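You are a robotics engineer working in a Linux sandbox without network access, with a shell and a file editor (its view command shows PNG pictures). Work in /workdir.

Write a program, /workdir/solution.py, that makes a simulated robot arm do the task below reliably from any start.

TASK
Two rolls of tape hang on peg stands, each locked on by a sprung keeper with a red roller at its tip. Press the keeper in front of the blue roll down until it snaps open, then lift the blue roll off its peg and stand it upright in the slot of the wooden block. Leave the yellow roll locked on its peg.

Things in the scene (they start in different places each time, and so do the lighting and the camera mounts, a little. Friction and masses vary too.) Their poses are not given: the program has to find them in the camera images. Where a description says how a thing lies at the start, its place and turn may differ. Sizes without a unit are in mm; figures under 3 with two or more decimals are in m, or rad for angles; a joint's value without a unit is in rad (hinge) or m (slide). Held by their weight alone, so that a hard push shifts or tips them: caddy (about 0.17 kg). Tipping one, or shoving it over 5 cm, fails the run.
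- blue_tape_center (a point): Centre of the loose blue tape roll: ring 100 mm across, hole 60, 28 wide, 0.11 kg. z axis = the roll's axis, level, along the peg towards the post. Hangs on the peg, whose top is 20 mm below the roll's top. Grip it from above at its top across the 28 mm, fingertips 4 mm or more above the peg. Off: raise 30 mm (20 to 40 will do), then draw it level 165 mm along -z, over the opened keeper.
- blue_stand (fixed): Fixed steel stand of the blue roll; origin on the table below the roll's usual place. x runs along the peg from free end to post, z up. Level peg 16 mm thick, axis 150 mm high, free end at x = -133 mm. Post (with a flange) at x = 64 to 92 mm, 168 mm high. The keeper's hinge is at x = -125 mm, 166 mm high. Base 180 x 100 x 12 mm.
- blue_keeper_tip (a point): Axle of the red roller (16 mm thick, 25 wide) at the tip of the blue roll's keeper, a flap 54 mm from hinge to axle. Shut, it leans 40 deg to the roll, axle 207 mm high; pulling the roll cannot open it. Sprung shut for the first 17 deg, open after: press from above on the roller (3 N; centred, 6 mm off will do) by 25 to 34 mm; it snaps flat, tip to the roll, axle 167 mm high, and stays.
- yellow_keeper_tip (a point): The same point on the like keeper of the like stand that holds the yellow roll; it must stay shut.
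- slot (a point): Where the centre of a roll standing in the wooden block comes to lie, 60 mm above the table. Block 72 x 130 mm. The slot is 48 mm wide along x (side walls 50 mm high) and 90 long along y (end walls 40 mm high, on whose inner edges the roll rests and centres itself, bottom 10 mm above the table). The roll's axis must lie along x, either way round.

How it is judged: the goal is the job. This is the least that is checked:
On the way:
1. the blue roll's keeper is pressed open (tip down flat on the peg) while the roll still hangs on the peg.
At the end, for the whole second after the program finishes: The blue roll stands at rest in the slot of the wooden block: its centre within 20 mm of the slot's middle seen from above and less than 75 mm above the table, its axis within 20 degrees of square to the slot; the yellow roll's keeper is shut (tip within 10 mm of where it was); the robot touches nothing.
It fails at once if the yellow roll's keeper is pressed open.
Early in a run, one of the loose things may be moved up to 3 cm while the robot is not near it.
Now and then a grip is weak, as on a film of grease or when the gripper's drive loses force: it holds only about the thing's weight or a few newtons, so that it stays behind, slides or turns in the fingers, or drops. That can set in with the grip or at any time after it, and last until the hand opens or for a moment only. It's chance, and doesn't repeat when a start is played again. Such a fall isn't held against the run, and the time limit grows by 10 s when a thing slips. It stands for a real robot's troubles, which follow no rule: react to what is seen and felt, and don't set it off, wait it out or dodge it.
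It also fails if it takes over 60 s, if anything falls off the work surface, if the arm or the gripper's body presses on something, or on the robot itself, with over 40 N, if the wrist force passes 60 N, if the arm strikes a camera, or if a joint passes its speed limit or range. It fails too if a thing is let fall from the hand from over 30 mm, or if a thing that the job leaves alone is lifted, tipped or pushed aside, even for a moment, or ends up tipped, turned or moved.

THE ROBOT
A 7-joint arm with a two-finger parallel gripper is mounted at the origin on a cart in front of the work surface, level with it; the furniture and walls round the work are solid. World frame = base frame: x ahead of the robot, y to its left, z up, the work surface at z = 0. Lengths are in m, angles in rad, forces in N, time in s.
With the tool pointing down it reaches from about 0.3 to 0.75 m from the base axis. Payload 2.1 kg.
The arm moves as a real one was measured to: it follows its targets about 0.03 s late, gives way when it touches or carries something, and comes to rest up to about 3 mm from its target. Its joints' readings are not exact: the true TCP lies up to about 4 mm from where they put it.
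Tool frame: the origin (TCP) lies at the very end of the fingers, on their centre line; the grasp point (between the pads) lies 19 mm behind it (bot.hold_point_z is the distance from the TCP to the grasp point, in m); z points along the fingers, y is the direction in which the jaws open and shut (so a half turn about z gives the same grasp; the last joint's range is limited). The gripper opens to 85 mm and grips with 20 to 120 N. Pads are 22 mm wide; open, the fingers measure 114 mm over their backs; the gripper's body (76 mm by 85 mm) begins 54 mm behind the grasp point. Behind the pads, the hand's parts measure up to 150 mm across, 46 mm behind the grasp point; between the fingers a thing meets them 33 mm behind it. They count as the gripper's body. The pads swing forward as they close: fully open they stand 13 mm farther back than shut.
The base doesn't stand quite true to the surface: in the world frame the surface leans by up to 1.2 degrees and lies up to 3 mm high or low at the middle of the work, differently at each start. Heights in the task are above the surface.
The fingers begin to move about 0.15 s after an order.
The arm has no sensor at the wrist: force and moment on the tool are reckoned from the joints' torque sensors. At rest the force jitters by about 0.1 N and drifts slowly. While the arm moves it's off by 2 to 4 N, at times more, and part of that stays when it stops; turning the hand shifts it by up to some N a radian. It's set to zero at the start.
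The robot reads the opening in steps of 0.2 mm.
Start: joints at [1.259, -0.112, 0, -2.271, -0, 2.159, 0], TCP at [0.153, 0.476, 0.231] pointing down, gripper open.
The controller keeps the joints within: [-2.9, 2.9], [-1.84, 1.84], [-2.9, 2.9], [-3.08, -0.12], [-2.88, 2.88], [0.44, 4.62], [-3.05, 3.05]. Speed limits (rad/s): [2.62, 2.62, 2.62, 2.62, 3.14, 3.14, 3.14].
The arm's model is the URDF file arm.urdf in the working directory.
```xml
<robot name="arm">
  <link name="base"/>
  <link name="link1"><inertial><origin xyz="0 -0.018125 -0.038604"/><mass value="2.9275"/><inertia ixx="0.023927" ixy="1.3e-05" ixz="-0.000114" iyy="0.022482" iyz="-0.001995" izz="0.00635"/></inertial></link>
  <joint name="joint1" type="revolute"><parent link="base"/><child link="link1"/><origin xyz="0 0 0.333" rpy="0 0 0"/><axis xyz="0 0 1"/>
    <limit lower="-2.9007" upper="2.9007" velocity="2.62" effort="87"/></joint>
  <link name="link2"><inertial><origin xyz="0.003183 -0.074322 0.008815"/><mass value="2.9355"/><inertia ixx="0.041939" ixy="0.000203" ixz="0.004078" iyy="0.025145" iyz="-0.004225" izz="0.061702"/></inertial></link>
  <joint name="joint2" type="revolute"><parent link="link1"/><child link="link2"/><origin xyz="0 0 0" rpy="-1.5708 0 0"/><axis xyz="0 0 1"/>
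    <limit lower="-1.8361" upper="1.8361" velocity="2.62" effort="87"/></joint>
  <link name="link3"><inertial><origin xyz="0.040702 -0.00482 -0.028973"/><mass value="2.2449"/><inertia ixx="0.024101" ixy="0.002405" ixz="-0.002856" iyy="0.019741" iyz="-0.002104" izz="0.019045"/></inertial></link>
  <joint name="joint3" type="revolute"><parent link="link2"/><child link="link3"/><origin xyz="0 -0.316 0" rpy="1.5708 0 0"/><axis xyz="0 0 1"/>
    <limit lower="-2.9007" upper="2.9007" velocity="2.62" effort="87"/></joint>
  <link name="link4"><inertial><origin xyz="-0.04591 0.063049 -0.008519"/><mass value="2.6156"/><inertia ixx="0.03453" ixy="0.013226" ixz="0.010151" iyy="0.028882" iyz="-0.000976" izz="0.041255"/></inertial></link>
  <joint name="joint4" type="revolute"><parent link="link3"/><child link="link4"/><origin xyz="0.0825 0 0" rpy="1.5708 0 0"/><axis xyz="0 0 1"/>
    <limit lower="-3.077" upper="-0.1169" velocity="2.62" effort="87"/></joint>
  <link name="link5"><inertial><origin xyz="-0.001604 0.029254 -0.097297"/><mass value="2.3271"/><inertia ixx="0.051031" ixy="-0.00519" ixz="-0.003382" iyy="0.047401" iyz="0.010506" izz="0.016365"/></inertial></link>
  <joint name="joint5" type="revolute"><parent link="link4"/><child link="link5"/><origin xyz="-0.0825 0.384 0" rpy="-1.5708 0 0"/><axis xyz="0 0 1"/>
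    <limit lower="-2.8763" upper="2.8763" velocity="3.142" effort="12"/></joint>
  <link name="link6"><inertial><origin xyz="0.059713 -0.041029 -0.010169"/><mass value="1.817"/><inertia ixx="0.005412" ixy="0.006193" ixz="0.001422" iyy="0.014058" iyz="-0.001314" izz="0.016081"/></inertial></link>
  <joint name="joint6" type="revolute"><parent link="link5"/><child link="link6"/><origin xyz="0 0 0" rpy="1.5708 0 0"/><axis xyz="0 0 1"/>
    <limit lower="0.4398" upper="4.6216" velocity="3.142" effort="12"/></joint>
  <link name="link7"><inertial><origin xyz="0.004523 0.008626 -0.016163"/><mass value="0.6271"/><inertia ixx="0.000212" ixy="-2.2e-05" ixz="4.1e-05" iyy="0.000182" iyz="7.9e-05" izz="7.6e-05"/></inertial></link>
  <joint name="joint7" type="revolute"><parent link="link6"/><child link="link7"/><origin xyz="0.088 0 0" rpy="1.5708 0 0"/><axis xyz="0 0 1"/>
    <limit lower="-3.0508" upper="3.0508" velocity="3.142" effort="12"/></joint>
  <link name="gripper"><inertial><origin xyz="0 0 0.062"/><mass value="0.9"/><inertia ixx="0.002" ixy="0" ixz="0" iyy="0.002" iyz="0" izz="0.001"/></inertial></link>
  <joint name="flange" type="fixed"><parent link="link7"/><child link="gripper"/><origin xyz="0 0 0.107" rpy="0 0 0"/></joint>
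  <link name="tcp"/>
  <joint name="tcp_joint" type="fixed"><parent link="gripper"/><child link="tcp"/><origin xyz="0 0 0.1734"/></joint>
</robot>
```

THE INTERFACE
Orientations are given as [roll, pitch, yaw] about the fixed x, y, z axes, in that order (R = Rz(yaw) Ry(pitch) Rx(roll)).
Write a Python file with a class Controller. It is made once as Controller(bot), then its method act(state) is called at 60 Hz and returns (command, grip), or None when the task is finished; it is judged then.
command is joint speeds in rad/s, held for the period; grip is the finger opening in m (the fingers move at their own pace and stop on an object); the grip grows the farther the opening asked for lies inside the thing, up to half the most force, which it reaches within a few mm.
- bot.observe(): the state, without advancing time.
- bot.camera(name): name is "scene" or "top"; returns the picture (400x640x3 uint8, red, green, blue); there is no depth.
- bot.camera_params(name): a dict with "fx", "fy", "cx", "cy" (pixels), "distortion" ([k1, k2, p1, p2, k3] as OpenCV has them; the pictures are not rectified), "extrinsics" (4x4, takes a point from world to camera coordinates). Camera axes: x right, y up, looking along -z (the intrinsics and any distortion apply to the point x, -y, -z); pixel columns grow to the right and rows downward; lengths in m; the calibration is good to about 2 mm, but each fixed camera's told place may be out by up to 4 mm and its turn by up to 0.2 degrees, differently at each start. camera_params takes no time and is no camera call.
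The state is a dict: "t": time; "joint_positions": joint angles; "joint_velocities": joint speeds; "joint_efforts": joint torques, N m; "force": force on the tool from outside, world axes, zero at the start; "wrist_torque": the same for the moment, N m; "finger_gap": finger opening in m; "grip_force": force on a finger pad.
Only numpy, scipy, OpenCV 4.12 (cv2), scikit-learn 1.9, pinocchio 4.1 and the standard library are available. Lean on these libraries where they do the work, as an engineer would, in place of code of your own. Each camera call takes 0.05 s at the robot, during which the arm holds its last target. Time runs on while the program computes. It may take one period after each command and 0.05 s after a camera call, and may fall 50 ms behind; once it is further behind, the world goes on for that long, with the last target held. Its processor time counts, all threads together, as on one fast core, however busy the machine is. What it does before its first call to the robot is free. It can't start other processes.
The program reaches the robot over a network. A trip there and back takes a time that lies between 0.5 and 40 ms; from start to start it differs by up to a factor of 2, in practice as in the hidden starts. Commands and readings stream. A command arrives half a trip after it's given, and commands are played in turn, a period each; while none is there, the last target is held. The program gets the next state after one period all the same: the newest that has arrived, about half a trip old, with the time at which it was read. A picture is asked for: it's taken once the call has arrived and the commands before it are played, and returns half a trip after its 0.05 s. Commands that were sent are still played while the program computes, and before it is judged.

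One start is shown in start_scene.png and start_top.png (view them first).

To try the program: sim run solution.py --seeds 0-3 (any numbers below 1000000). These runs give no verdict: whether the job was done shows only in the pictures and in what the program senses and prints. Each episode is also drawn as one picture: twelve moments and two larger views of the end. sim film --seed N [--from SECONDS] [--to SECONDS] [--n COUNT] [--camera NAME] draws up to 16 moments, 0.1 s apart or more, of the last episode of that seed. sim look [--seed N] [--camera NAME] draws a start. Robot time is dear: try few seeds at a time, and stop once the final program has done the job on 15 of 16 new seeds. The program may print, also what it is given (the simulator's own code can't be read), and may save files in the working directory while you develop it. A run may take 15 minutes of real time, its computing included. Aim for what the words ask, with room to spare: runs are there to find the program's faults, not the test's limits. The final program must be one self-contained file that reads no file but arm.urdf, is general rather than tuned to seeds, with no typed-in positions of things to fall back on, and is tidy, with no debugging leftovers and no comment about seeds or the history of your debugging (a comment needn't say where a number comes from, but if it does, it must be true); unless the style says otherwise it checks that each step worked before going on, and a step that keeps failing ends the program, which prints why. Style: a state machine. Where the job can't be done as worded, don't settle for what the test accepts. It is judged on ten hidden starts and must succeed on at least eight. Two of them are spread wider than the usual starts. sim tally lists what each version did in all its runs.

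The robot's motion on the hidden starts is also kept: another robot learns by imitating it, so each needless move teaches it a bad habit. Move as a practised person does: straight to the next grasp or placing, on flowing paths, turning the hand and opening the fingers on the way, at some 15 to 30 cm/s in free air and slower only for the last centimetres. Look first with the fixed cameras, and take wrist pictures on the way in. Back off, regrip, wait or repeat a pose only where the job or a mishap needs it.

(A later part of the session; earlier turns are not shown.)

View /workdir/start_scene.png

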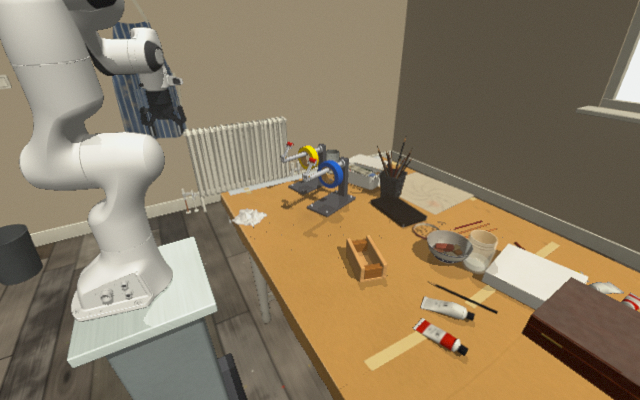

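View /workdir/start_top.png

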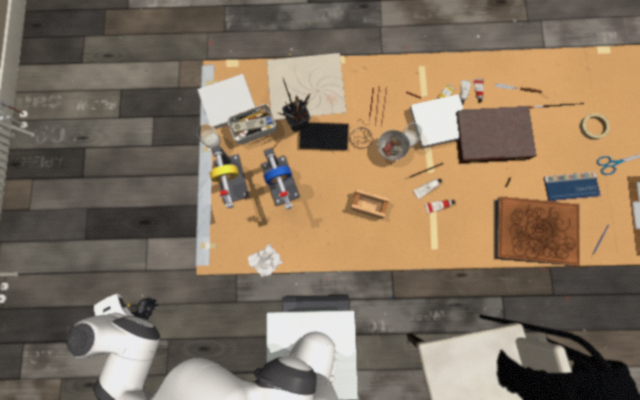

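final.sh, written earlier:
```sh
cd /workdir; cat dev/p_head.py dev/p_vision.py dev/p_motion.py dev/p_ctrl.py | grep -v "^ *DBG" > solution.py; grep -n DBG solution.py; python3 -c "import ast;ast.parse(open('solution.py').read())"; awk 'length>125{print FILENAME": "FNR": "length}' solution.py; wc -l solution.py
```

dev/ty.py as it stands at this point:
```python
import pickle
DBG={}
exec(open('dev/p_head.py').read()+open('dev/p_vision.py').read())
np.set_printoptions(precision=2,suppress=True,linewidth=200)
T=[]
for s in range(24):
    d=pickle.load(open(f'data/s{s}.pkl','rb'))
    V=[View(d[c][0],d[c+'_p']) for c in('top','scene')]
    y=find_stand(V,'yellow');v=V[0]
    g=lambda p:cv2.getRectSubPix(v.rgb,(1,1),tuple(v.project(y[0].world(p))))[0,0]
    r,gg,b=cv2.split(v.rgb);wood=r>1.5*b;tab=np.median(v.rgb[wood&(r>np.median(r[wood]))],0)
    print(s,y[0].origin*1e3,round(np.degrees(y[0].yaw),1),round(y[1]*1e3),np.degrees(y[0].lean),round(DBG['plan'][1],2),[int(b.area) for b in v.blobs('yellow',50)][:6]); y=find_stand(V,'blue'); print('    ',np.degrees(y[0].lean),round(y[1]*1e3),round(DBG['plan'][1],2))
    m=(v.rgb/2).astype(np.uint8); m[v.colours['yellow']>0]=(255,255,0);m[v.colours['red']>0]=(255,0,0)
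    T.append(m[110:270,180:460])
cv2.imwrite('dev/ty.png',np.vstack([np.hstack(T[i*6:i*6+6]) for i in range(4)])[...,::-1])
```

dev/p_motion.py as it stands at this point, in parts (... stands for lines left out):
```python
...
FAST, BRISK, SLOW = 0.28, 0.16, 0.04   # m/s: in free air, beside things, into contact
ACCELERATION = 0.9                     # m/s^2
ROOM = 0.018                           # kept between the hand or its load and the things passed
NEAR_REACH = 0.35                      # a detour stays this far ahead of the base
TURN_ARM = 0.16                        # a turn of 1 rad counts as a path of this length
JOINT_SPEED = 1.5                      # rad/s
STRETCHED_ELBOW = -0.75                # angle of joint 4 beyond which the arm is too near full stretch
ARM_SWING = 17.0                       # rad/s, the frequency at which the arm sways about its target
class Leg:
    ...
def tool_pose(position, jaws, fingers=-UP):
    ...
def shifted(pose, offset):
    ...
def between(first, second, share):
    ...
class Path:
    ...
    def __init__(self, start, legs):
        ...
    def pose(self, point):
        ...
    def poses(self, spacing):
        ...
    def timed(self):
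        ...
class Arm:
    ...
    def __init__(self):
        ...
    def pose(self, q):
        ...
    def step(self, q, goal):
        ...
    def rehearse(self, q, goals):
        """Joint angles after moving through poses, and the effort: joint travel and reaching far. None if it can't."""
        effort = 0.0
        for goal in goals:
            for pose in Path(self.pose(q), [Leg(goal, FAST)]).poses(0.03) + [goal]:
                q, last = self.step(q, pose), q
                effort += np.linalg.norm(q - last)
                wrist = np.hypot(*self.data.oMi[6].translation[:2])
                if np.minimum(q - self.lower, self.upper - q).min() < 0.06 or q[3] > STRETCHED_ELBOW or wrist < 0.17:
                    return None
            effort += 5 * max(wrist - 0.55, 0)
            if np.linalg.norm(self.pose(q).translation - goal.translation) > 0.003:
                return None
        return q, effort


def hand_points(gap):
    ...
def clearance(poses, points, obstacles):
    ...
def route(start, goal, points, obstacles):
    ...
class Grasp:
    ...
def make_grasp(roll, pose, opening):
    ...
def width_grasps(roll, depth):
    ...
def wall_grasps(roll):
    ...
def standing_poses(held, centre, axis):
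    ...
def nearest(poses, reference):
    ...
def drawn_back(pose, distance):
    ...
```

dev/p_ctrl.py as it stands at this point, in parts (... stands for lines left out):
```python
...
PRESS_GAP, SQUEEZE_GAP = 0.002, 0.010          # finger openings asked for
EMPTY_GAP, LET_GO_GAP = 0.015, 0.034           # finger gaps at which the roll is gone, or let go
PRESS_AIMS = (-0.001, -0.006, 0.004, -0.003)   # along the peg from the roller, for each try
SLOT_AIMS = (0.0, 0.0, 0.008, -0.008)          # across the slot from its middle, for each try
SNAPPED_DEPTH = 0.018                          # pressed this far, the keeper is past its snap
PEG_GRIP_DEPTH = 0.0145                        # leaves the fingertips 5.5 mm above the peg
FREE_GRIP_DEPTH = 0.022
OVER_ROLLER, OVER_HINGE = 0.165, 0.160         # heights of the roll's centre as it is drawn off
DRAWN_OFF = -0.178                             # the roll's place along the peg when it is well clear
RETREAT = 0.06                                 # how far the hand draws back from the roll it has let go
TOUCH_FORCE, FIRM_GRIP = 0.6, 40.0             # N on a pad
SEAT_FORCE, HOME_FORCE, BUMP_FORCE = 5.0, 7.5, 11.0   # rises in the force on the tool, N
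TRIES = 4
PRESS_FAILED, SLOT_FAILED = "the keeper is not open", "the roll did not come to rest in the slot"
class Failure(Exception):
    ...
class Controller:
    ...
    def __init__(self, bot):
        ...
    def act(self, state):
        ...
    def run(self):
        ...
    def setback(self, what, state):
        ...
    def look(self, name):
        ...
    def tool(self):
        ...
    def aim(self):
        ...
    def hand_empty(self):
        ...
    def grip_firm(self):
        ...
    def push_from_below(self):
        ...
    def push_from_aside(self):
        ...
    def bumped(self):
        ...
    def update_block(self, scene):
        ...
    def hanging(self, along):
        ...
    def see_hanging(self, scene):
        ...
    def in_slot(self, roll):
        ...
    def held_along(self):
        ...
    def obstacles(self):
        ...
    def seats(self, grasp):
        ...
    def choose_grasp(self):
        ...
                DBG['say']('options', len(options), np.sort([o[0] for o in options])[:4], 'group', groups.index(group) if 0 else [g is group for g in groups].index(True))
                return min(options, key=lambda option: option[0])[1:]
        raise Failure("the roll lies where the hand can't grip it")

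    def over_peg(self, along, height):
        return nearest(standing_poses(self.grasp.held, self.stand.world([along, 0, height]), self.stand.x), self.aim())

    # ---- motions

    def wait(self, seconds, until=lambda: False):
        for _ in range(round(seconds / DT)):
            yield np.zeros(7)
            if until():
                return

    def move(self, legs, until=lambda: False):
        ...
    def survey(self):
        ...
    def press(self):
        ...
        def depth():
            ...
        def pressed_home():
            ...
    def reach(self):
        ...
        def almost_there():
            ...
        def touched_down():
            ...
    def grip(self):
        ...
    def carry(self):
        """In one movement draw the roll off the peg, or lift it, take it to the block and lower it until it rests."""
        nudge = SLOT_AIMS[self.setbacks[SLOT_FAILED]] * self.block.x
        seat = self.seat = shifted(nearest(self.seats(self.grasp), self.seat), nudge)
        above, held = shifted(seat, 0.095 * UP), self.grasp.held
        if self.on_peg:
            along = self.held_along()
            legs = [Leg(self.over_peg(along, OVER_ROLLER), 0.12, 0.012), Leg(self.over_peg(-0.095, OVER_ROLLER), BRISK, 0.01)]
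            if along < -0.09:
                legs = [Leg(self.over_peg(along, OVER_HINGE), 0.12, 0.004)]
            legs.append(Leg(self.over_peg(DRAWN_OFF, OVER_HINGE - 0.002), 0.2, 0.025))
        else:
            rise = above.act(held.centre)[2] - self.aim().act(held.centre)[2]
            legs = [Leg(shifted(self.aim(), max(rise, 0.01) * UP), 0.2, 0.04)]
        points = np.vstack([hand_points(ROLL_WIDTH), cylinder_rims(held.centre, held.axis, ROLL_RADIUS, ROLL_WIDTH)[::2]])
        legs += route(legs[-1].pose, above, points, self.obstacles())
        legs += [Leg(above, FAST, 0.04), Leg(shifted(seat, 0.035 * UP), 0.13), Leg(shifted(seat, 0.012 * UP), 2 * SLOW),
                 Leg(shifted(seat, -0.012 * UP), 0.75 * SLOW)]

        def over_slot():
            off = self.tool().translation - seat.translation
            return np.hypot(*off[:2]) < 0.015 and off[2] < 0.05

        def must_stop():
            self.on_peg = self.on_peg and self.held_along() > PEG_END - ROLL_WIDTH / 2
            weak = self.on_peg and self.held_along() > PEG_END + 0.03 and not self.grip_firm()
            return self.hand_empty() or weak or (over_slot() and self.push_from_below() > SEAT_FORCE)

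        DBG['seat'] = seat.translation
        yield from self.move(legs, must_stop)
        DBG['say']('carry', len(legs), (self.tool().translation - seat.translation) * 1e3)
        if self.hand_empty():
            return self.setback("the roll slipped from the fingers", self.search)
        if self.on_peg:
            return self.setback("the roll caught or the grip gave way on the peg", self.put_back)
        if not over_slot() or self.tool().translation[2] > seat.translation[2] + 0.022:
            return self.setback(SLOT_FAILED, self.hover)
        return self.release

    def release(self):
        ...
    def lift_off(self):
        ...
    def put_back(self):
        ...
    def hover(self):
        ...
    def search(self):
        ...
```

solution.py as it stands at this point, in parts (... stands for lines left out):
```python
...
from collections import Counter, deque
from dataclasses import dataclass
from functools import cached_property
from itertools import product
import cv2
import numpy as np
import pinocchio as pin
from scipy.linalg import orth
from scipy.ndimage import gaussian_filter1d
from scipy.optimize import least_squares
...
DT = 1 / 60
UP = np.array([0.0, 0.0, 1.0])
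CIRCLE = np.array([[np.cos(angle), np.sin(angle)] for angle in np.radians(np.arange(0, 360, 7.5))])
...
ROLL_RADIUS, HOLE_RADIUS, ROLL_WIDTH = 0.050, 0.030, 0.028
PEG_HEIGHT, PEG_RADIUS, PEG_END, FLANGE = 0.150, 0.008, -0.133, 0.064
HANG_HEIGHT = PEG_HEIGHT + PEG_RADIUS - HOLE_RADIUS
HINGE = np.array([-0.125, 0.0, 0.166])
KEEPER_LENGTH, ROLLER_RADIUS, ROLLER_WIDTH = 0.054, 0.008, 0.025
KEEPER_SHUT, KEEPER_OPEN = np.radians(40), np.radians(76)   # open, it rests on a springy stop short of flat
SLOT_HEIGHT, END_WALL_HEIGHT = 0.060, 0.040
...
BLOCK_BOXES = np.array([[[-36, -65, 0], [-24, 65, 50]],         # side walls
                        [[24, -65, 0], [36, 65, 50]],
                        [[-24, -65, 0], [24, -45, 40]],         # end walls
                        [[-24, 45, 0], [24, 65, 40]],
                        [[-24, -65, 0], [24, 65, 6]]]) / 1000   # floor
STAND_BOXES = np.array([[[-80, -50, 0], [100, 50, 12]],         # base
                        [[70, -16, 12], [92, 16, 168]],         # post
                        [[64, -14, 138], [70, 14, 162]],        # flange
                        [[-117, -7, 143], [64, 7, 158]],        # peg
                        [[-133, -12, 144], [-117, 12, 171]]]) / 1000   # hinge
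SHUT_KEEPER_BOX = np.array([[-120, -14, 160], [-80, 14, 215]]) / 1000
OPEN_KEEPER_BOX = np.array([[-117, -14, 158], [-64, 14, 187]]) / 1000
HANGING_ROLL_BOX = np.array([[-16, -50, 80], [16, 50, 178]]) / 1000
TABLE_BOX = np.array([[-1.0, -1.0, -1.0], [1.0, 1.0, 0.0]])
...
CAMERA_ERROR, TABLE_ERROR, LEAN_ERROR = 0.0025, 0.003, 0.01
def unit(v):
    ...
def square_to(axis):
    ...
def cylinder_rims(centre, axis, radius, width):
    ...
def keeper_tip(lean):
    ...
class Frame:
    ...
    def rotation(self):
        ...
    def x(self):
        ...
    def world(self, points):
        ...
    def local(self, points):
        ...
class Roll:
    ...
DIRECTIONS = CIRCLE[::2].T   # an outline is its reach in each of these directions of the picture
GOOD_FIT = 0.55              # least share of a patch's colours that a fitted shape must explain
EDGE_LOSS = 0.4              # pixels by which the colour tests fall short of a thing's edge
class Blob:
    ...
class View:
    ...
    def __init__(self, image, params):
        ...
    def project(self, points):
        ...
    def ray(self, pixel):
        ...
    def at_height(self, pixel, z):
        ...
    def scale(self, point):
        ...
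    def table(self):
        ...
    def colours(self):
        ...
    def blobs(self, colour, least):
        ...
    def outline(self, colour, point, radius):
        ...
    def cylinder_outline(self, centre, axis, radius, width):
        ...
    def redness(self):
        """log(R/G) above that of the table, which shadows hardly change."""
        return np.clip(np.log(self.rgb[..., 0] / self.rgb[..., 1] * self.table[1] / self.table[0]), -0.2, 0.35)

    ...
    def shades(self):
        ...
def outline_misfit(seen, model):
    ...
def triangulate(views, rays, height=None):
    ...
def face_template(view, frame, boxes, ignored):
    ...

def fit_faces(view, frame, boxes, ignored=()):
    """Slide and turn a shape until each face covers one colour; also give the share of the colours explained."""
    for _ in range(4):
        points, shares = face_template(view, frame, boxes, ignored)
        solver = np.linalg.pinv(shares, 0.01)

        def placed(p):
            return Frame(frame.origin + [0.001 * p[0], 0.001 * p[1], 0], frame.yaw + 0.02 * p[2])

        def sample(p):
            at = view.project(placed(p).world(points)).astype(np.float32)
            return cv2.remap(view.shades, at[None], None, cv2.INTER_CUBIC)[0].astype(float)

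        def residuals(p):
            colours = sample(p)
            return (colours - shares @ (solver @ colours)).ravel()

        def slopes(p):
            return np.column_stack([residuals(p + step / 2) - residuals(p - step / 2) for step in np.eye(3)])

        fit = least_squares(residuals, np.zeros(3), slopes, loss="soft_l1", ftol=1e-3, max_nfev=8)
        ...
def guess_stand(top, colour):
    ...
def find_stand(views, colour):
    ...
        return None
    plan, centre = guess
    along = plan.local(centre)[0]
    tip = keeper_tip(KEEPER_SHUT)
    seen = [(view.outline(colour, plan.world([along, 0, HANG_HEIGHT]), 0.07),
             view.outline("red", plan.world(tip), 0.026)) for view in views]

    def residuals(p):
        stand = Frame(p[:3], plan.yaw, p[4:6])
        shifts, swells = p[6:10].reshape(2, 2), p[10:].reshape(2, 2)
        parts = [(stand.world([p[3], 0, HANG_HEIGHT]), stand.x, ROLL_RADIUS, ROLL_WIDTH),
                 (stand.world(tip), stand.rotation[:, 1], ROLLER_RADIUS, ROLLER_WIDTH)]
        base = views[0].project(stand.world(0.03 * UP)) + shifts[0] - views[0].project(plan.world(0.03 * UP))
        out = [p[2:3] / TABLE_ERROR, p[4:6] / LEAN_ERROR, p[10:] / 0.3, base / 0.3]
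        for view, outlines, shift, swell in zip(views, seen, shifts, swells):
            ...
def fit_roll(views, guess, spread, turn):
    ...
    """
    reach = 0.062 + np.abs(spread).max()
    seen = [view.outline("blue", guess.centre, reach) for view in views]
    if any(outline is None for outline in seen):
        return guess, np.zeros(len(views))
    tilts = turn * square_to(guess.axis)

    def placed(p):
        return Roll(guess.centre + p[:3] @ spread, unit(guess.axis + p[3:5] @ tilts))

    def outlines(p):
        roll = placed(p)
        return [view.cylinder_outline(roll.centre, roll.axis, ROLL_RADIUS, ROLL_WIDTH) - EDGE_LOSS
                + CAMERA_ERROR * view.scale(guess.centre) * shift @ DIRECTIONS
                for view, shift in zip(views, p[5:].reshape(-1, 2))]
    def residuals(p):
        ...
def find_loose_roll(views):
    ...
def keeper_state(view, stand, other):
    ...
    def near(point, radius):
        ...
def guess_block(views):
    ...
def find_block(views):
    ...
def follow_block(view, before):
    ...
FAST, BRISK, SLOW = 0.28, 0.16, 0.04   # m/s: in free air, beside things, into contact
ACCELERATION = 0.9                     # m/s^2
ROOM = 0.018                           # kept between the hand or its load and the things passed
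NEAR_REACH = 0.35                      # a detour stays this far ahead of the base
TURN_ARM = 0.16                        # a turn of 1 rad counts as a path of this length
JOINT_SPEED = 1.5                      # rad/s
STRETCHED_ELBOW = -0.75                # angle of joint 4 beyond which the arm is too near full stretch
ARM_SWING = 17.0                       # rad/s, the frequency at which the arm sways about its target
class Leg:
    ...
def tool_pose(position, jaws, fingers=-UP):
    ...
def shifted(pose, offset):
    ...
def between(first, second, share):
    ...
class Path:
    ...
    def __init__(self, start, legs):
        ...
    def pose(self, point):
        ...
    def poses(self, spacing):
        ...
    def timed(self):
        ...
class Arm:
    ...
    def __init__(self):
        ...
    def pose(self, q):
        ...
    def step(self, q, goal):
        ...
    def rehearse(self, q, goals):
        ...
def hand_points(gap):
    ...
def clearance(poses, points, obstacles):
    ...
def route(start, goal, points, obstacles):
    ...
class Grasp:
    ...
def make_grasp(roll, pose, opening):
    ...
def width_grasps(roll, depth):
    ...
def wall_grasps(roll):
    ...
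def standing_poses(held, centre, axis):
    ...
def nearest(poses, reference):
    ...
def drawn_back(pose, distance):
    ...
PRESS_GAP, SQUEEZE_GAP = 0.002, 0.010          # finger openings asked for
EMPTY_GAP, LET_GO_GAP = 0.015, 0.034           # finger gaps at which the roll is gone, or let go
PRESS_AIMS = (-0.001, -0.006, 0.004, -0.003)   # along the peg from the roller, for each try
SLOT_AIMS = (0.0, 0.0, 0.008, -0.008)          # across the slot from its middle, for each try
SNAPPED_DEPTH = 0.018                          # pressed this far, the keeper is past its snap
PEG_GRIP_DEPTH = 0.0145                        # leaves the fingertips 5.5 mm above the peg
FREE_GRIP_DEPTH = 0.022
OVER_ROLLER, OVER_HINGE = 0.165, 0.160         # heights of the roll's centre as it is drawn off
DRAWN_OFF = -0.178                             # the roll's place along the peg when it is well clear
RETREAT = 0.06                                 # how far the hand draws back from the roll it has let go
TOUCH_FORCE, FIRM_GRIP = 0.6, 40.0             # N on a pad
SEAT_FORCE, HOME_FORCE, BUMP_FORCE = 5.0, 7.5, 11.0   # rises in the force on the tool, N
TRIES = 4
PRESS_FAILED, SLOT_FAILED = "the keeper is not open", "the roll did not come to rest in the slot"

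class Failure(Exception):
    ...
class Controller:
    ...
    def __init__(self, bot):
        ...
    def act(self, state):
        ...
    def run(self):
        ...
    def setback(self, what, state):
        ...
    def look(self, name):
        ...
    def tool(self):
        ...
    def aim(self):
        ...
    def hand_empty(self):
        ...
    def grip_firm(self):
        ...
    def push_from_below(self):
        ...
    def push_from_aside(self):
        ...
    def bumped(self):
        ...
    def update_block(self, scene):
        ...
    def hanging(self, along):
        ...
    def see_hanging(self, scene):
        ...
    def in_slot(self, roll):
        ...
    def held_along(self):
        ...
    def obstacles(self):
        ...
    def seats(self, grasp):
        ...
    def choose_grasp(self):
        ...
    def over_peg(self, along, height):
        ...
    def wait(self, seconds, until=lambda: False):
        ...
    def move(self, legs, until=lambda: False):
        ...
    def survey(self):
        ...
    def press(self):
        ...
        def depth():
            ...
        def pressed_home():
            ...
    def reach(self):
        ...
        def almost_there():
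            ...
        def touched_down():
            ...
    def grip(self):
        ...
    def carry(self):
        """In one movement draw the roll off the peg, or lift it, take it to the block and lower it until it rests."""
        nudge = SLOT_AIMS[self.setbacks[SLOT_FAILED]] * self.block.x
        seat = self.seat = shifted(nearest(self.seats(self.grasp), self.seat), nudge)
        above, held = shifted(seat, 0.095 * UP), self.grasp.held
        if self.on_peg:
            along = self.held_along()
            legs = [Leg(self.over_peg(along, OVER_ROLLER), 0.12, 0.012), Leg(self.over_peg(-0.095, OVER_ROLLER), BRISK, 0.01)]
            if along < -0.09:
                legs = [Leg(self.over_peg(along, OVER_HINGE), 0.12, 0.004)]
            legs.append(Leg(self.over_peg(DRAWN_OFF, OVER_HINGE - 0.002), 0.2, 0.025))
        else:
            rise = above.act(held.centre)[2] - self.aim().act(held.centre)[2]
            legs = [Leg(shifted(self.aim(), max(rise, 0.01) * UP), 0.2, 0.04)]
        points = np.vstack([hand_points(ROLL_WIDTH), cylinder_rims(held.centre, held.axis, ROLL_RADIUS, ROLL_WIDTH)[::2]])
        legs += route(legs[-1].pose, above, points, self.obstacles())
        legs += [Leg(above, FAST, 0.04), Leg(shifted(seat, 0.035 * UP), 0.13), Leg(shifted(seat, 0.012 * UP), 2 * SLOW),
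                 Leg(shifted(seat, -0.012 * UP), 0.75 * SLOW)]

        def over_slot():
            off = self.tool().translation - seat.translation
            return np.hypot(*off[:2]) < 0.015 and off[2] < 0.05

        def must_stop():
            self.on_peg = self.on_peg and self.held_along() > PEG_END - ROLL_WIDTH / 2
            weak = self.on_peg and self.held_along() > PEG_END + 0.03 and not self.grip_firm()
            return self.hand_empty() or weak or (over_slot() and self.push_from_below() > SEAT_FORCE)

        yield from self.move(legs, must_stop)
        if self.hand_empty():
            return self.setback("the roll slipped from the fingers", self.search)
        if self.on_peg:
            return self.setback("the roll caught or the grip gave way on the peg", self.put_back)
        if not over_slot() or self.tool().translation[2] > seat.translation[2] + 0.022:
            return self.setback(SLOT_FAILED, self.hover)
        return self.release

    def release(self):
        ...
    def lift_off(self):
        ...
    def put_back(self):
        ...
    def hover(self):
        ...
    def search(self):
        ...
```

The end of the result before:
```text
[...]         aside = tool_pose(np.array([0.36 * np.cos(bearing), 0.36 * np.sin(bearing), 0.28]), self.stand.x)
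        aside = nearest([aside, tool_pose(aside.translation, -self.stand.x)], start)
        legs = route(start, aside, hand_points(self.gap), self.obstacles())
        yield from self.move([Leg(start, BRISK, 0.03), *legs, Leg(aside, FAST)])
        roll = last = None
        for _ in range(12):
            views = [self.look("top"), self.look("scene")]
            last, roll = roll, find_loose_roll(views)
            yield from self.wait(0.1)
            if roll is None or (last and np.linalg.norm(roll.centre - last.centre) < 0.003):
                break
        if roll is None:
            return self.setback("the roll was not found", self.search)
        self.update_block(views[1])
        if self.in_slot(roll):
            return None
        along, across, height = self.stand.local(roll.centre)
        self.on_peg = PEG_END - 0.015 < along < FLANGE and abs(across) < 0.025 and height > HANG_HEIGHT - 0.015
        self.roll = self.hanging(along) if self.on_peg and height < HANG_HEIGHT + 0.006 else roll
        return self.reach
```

```bash
cd /workdir; python3 - <<'E'
c=open('dev/p_ctrl.py').read()
c=c.replace("legs = [Leg(self.over_peg(along, OVER_ROLLER), 0.12, 0.012), Leg(self.over_peg(-0.095, OVER_ROLLER), BRISK, 0.01)]\n            if along < -0.09:\n                legs = [Leg(self.over_peg(along, OVER_HINGE), 0.12, 0.004)]\n",
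"if along > PAST_ROLLER + 0.005:\n                legs = [Leg(self.over_peg(along, OVER_ROLLER), 0.12, 0.012),\n                        Leg(self.over_peg(PAST_ROLLER, OVER_ROLLER), BRISK, 0.01)]\n            else:\n                legs = [Leg(self.over_peg(along, OVER_HINGE), 0.12, 0.004)]\n")
c=c.replace("DRAWN_OFF = -0.178                             # the roll's place along the peg when it is well clear","PAST_ROLLER, DRAWN_OFF = -0.095, -0.178        # the roll's places along the peg on the way off")
open('dev/p_ctrl.py','w').write(c)
s=open('dev/p_vision.py').read()
s=s.replace("which shadows hardly change","which shadows change little")
s=s.replace('''    def residuals(p):
        stand = Frame(p[:3], plan.yaw''','''    def residuals(p):
        """p: origin, the roll's place, lean, and for each view a shift of the picture and the outlines' swell."""
        stand = Frame(p[:3], plan.yaw''')
s=s.replace('''    def placed(p):
        return Roll(''','''    def placed(p):
        """p, in standard deviations: the centre's move, the axis's tilt, and a shift of each picture."""
        return Roll(''')
open('dev/p_vision.py','w').write(s)
E
sh dev/final.sh; sim run solution.py --seeds 100-103
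cat > dev/ends.py <<'E'
import cv2,sys,glob,os,numpy as np
T=[]
for s in sys.argv[1:]:
    f=max(glob.glob(f'pics/film_*_{s}.png'),key=os.path.getmtime);im=cv2.imread(f)[675:]
    t=np.hstack([cv2.resize(im[110:310,150:450],(450,300)),cv2.resize(im[140:400,760:1060],(450,390))[45:345]*1])
    t=np.hstack([cv2.resize(im[110:310,150:450],(450,300)),cv2.resize(im[150:420,770:1070],(333,300))])
    cv2.putText(t,s,(5,20),0,.7,(255,255,255),2);T.append(t)
if len(T)%2:T.append(0*t)
cv2.imwrite('dev/ends.png',np.vstack([np.hstack(T[i:i+2]) for i in range(0,len(T),2)]))
E
python3 dev/ends.py 100 101 102 103
```

View /workdir/dev/ends.png

```text
1053 solution.py
seed 100: ran (11.88 s, 0.18 s of it while the program computed)
  peaks (forces smoothed over 0.04 s; joint_speed as a share of its limit): {'wrist_N': 9.25, 'joint_speed': 0.26}
  printed:
    Done: the blue roll stands in the slot.
seed 101: ran (11.7 s, 0.23 s of it while the program computed)
  peaks (forces smoothed over 0.04 s; joint_speed as a share of its limit): {'wrist_N': 10.94, 'joint_speed': 0.33}
  printed:
    Done: the blue roll stands in the slot.
seed 102: ran (12.74 s, 0.28 s of it while the program computed)
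  peaks (forces smoothed over 0.04 s; joint_speed as a share of its limit): {'wrist_N': 9.29, 'joint_speed': 0.28}
  printed:
    Done: the blue roll stands in the slot.
seed 103: ran (11.51 s, 0.23 s of it while the program computed)
  peaks (forces smoothed over 0.04 s; joint_speed as a share of its limit): {'wrist_N': 9.21, 'joint_speed': 0.35}
  printed:
    Done: the blue roll stands in the slot.
seed 100 drawn, picture: /workdir/pics/film_45_100.png
seed 101 drawn, picture: /workdir/pics/film_45_101.png
seed 102 drawn, picture: /workdir/pics/film_45_102.png
seed 103 drawn, picture: /workdir/pics/film_45_103.png
4 run
```

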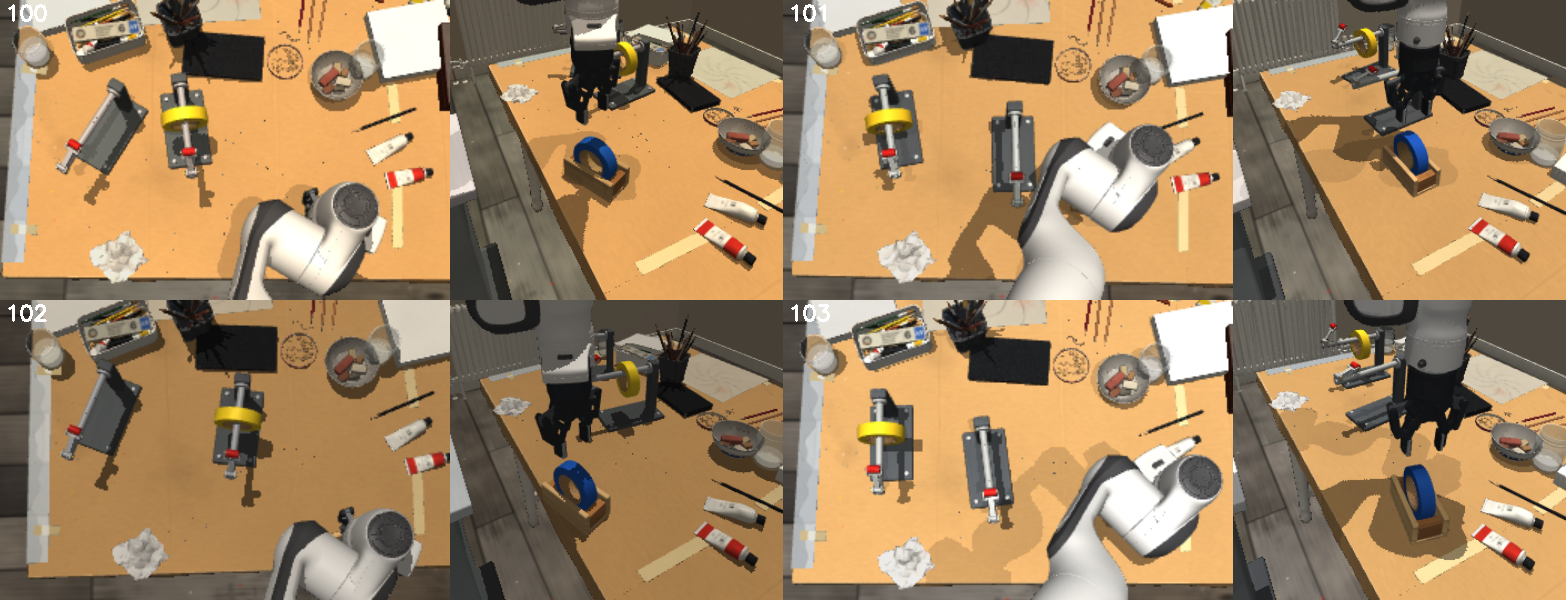

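```bash
cd /workdir; python3 - <<'E'
m=open('dev/p_motion.py').read()
m=m.replace("the effort: joint travel and reaching far. None if it can't.","the effort of moving, turning and reaching far; or None.")
m=m.replace("        for goal in goals:\n            for pose","        for goal in goals:\n            effort += 1.5 * np.linalg.norm(pin.log3(goal.rotation @ self.pose(q).rotation.T))\n            for pose")
open('dev/p_motion.py','w').write(m)
E
sh dev/final.sh; cat > dev/mock.py <<'E'
import sys;sys.path.insert(0,'/workdir')
from solution import *
import time
np.set_printoptions(precision=2,suppress=True,linewidth=200)
rng=np.random.default_rng(1);U=rng.uniform;res=[];canvas=[]
while len(res)<150:
    a=Frame(np.array([U(.47,.70),U(-.16,.14),0]),U(-.65,.5));b=Frame(np.array([U(.47,.70),U(.1,.35),0]),U(-.65,.5))
    if rng.random()<.5:a,b=b,a
    k=Frame(np.array([U(.33,.6),U(-.42,-.14),0]),U(-.6,.6))
    ob=[*STAND_BOXES,SHUT_KEEPER_BOX,HANGING_ROLL_BOX]
    sweep=np.array([[x,y,z] for x in np.linspace(-.18,.1,15) for y in(-.05,0,.05) for z in (.01,.11,.16,.2)])
    if clearance([pin.SE3(a.rotation,a.origin)],sweep,[(b,ob),(k,BLOCK_BOXES)])<.03 or clearance([pin.SE3(b.rotation,b.origin)],sweep,[(k,BLOCK_BOXES)])<.03 or np.hypot(*a.origin[:2])>.75: continue
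    c=Controller(None);c.stand,c.other,c.block,c.other_boxes=a,b,k,ob;c.roll=c.hanging(0.)
    c.target=np.array([1.259,-.112,0,-2.271,0,2.159,0]);st=dict(t=0,force=np.zeros(3),joint_positions=c.target,finger_gap=.026,grip_force=60);c.state=st;c.forces.append(np.zeros(3))
    def play(g):
        Q=[]
        try:
            for v in g: st['joint_positions']=c.target;Q.append(c.target)
        except TypeError: pass
        except AttributeError: pass
        return np.array(Q)
    q0=play(c.press());cl0=clearance([c.arm.pose(q) for q in q0[::3]],hand_points(.085),[(b,ob)])
    c.target=q0[-25];c.keeper_open=True;st['joint_positions']=c.target
    try:q1=play(c.reach())
    except Failure as e: print('FAIL',a,k);res.append([0]*9);continue
    t=time.process_time();g=c.carry();next(g);t=time.process_time()-t;q2=play(g);P=[c.arm.pose(q) for q in q2[::2]];h=c.grasp.held
    cl=clearance(P,np.vstack([hand_points(.028),cylinder_rims(h.centre,h.axis,.05,.028)]),[(b,ob)])
    late=[p for p in P if a.local(p.translation)[0]<-.16 or abs(a.local(p.translation)[1])>.012]
    cl2=clearance(late,np.vstack([hand_points(.028),cylinder_rims(h.centre,h.axis,.05,.028)]),c.obstacles()[:1])
    Q=np.vstack([q0,q1,q2]);turn=np.degrees(np.linalg.norm(pin.log3(P[0].rotation.T@P[-1].rotation)))
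    res.append([cl0*1e3,cl*1e3,cl2*1e3,turn,np.minimum(Q-c.arm.lower,c.arm.upper-Q).min(),max(np.abs(np.diff(q,axis=0)).max() for q in(q0,q1,q2))*60,len(q2)/60,max(p.translation[2] for p in P),t])
    if len(canvas)<18:
        im=np.full((330,300,3),255,np.uint8);X=lambda p:(int(150-p[1]*330),int(260-p[0]*330))
        for f,bs in[(a,STAND_BOXES),(b,ob),(k,BLOCK_BOXES)]:
            for lo,hi in bs: cv2.polylines(im,[np.array([X(f.world([x,y,0])) for x,y in[(lo[0],lo[1]),(lo[0],hi[1]),(hi[0],hi[1]),(hi[0],lo[1])]])],True,(120,120,120))
        for q in Q[::2]:
            p=c.arm.pose(q).translation;cv2.circle(im,X(p),1,(200,0,0));cv2.circle(im,(X(p)[0],int(345-p[2]*330)),1,(0,0,200))
        canvas.append(im)
r=np.array(res);print('approach cl, carry cl other, own, turn, limit margin, qd, dur, top z, plan t');print(r.min(0),np.percentile(r,5,axis=0),np.median(r,0),np.percentile(r,95,axis=0),r.max(0),sep='\n')
cv2.imwrite('dev/mock.png',np.vstack([np.hstack(canvas[i*6:i*6+6]) for i in range(3)]))
E
OMP_NUM_THREADS=1 python3 dev/mock.py | grep -v "^0.0 s"; rm -rf __pycache__
```

View /workdir/dev/mock.png

```text
1054 solution.py
approach cl, carry cl other, own, turn, limit margin, qd, dur, top z, plan t
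[42.27 13.91  7.16  0.63  0.05  0.6   3.67  0.2   0.  ]
[47.31 21.37 14.57  2.22  0.19  0.74  3.98  0.2   0.  ]
[129.39  80.64  23.73  20.13   0.42   0.96   4.93   0.2    0.  ]
[316.47 252.99  27.28  55.03   0.71   1.54   6.1    0.38   0.03]
[431.12 316.94  28.03 162.74   0.81   1.73   6.53   0.38   0.04]
```

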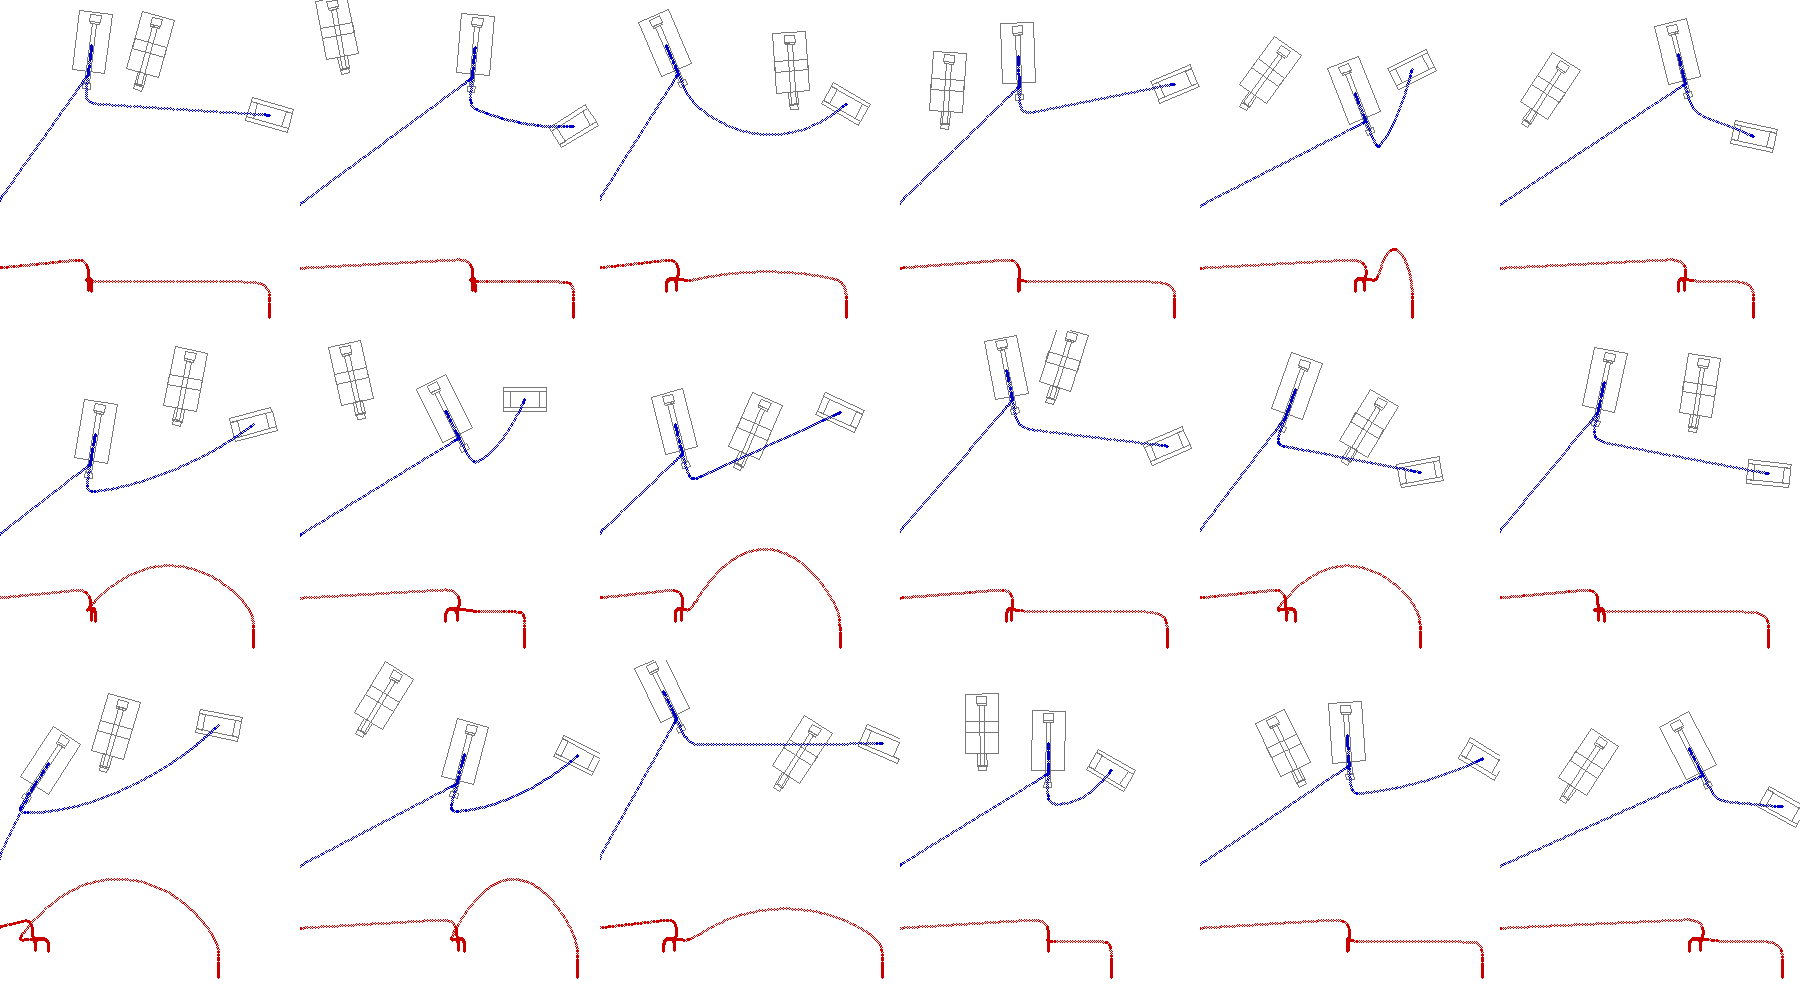

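```bash
cd /workdir; python3 - <<'E'
c=open('dev/p_ctrl.py').read()
def rep(a,b):
    global c
    assert c.count(a)==1,(a,c.count(a)); c=c.replace(a,b)
rep('''        points = np.vstack([hand_points(ROLL_WIDTH), cylinder_rims(held.centre, held.axis, ROLL_RADIUS, ROLL_WIDTH)[::2]])
        legs += route(legs[-1].pose, above, points, self.obstacles())
''','''        legs += self.way_to_block(legs[-1].pose, above)
''')
rep('''    # ---- motions
''','''    def way_to_block(self, start, goal):
        """The shortest free way with the roll in hand; off the peg it may begin with a step past the peg's end."""
        held, obstacles = self.grasp.held, self.obstacles()
        points = np.vstack([hand_points(ROLL_WIDTH), cylinder_rims(held.centre, held.axis, ROLL_RADIUS, ROLL_WIDTH)[::2]])
        ways = [route(start, goal, points, obstacles)]
        if self.on_peg and ways[0]:
            side = np.sign(self.stand.local(goal.translation)[1]) * self.stand.rotation[:, 1]
            beside = shifted(start, 0.095 * side)
            if clearance([between(start, beside, 0.5), beside], points, obstacles) > ROOM:
                ways.append([Leg(beside, FAST, 0.05), *route(beside, goal, points, obstacles)])
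        return min(ways, key=lambda way: Path(start, [*way, Leg(goal, FAST)]).length)

    # ---- motions
''')
open('dev/p_ctrl.py','w').write(c)
E
sh dev/final.sh; sed -i 's/^    if len(canvas)<18:/    if turn>90 or cl<.012 or cl2<.01: print(round(turn),round(cl*1e3),round(cl2*1e3),a.origin,np.degrees([a.yaw,k.yaw]),k.origin,q2[0],q2[-1])\n&/' dev/mock.py;  OMP_NUM_THREADS=1 python3 dev/mock.py | grep -v "^0.0 s"; rm -rf __pycache__
```

View /workdir/dev/mock.png

```text
1065 solution.py
142 317 26 [ 0.64 -0.08  0.  ] [-5.27 32.31] [ 0.4  -0.38  0.  ] [ 0.35  0.44 -0.53 -1.78  0.26  2.15 -1.76] [-0.37  0.29 -0.37 -2.21  0.17  2.47  0.14]
49 0 24 [0.58 0.34 0.  ] [ 21.56 -27.34] [ 0.45 -0.38  0.  ] [ 0.75  0.47 -0.26 -1.68  0.14  2.13 -1.5 ] [-0.17  0.4  -0.54 -2.08  0.31  2.41 -2.  ]
39 0 24 [0.59 0.19 0.  ] [ 11.17 -28.23] [ 0.35 -0.33  0.  ] [ 0.68  0.33 -0.4  -1.91  0.16  2.21 -1.56] [-0.07  0.12 -0.68 -2.46  0.14  2.56 -1.94]
146 252 26 [ 0.66 -0.15  0.  ] [-1.16 32.37] [ 0.35 -0.4   0.  ] [ 0.22  0.53 -0.53 -1.65  0.3   2.1  -1.95] [-0.43  0.23 -0.41 -2.3   0.15  2.5   0.05]
163 23 26 [0.5  0.21 0.  ] [13.88 31.14] [ 0.37 -0.37  0.  ] [ 0.84  0.11 -0.45 -2.2   0.06  2.3  -1.46] [-0.4   0.22 -0.39 -2.31  0.14  2.51  0.14]
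approach cl, carry cl other, own, turn, limit margin, qd, dur, top z, plan t
[42.27  0.   17.25  0.63  0.05  0.6   3.67  0.2   0.  ]
[47.31 19.78 18.9   2.22  0.16  0.74  3.98  0.2   0.  ]
[129.39  71.78  24.32  20.13   0.41   0.96   4.85   0.2    0.01]
[316.47 252.99  27.12  55.03   0.68   1.37   5.98   0.36   0.04]
[431.12 316.94  28.03 162.74   0.8    1.52   6.37   0.38   0.07]
```

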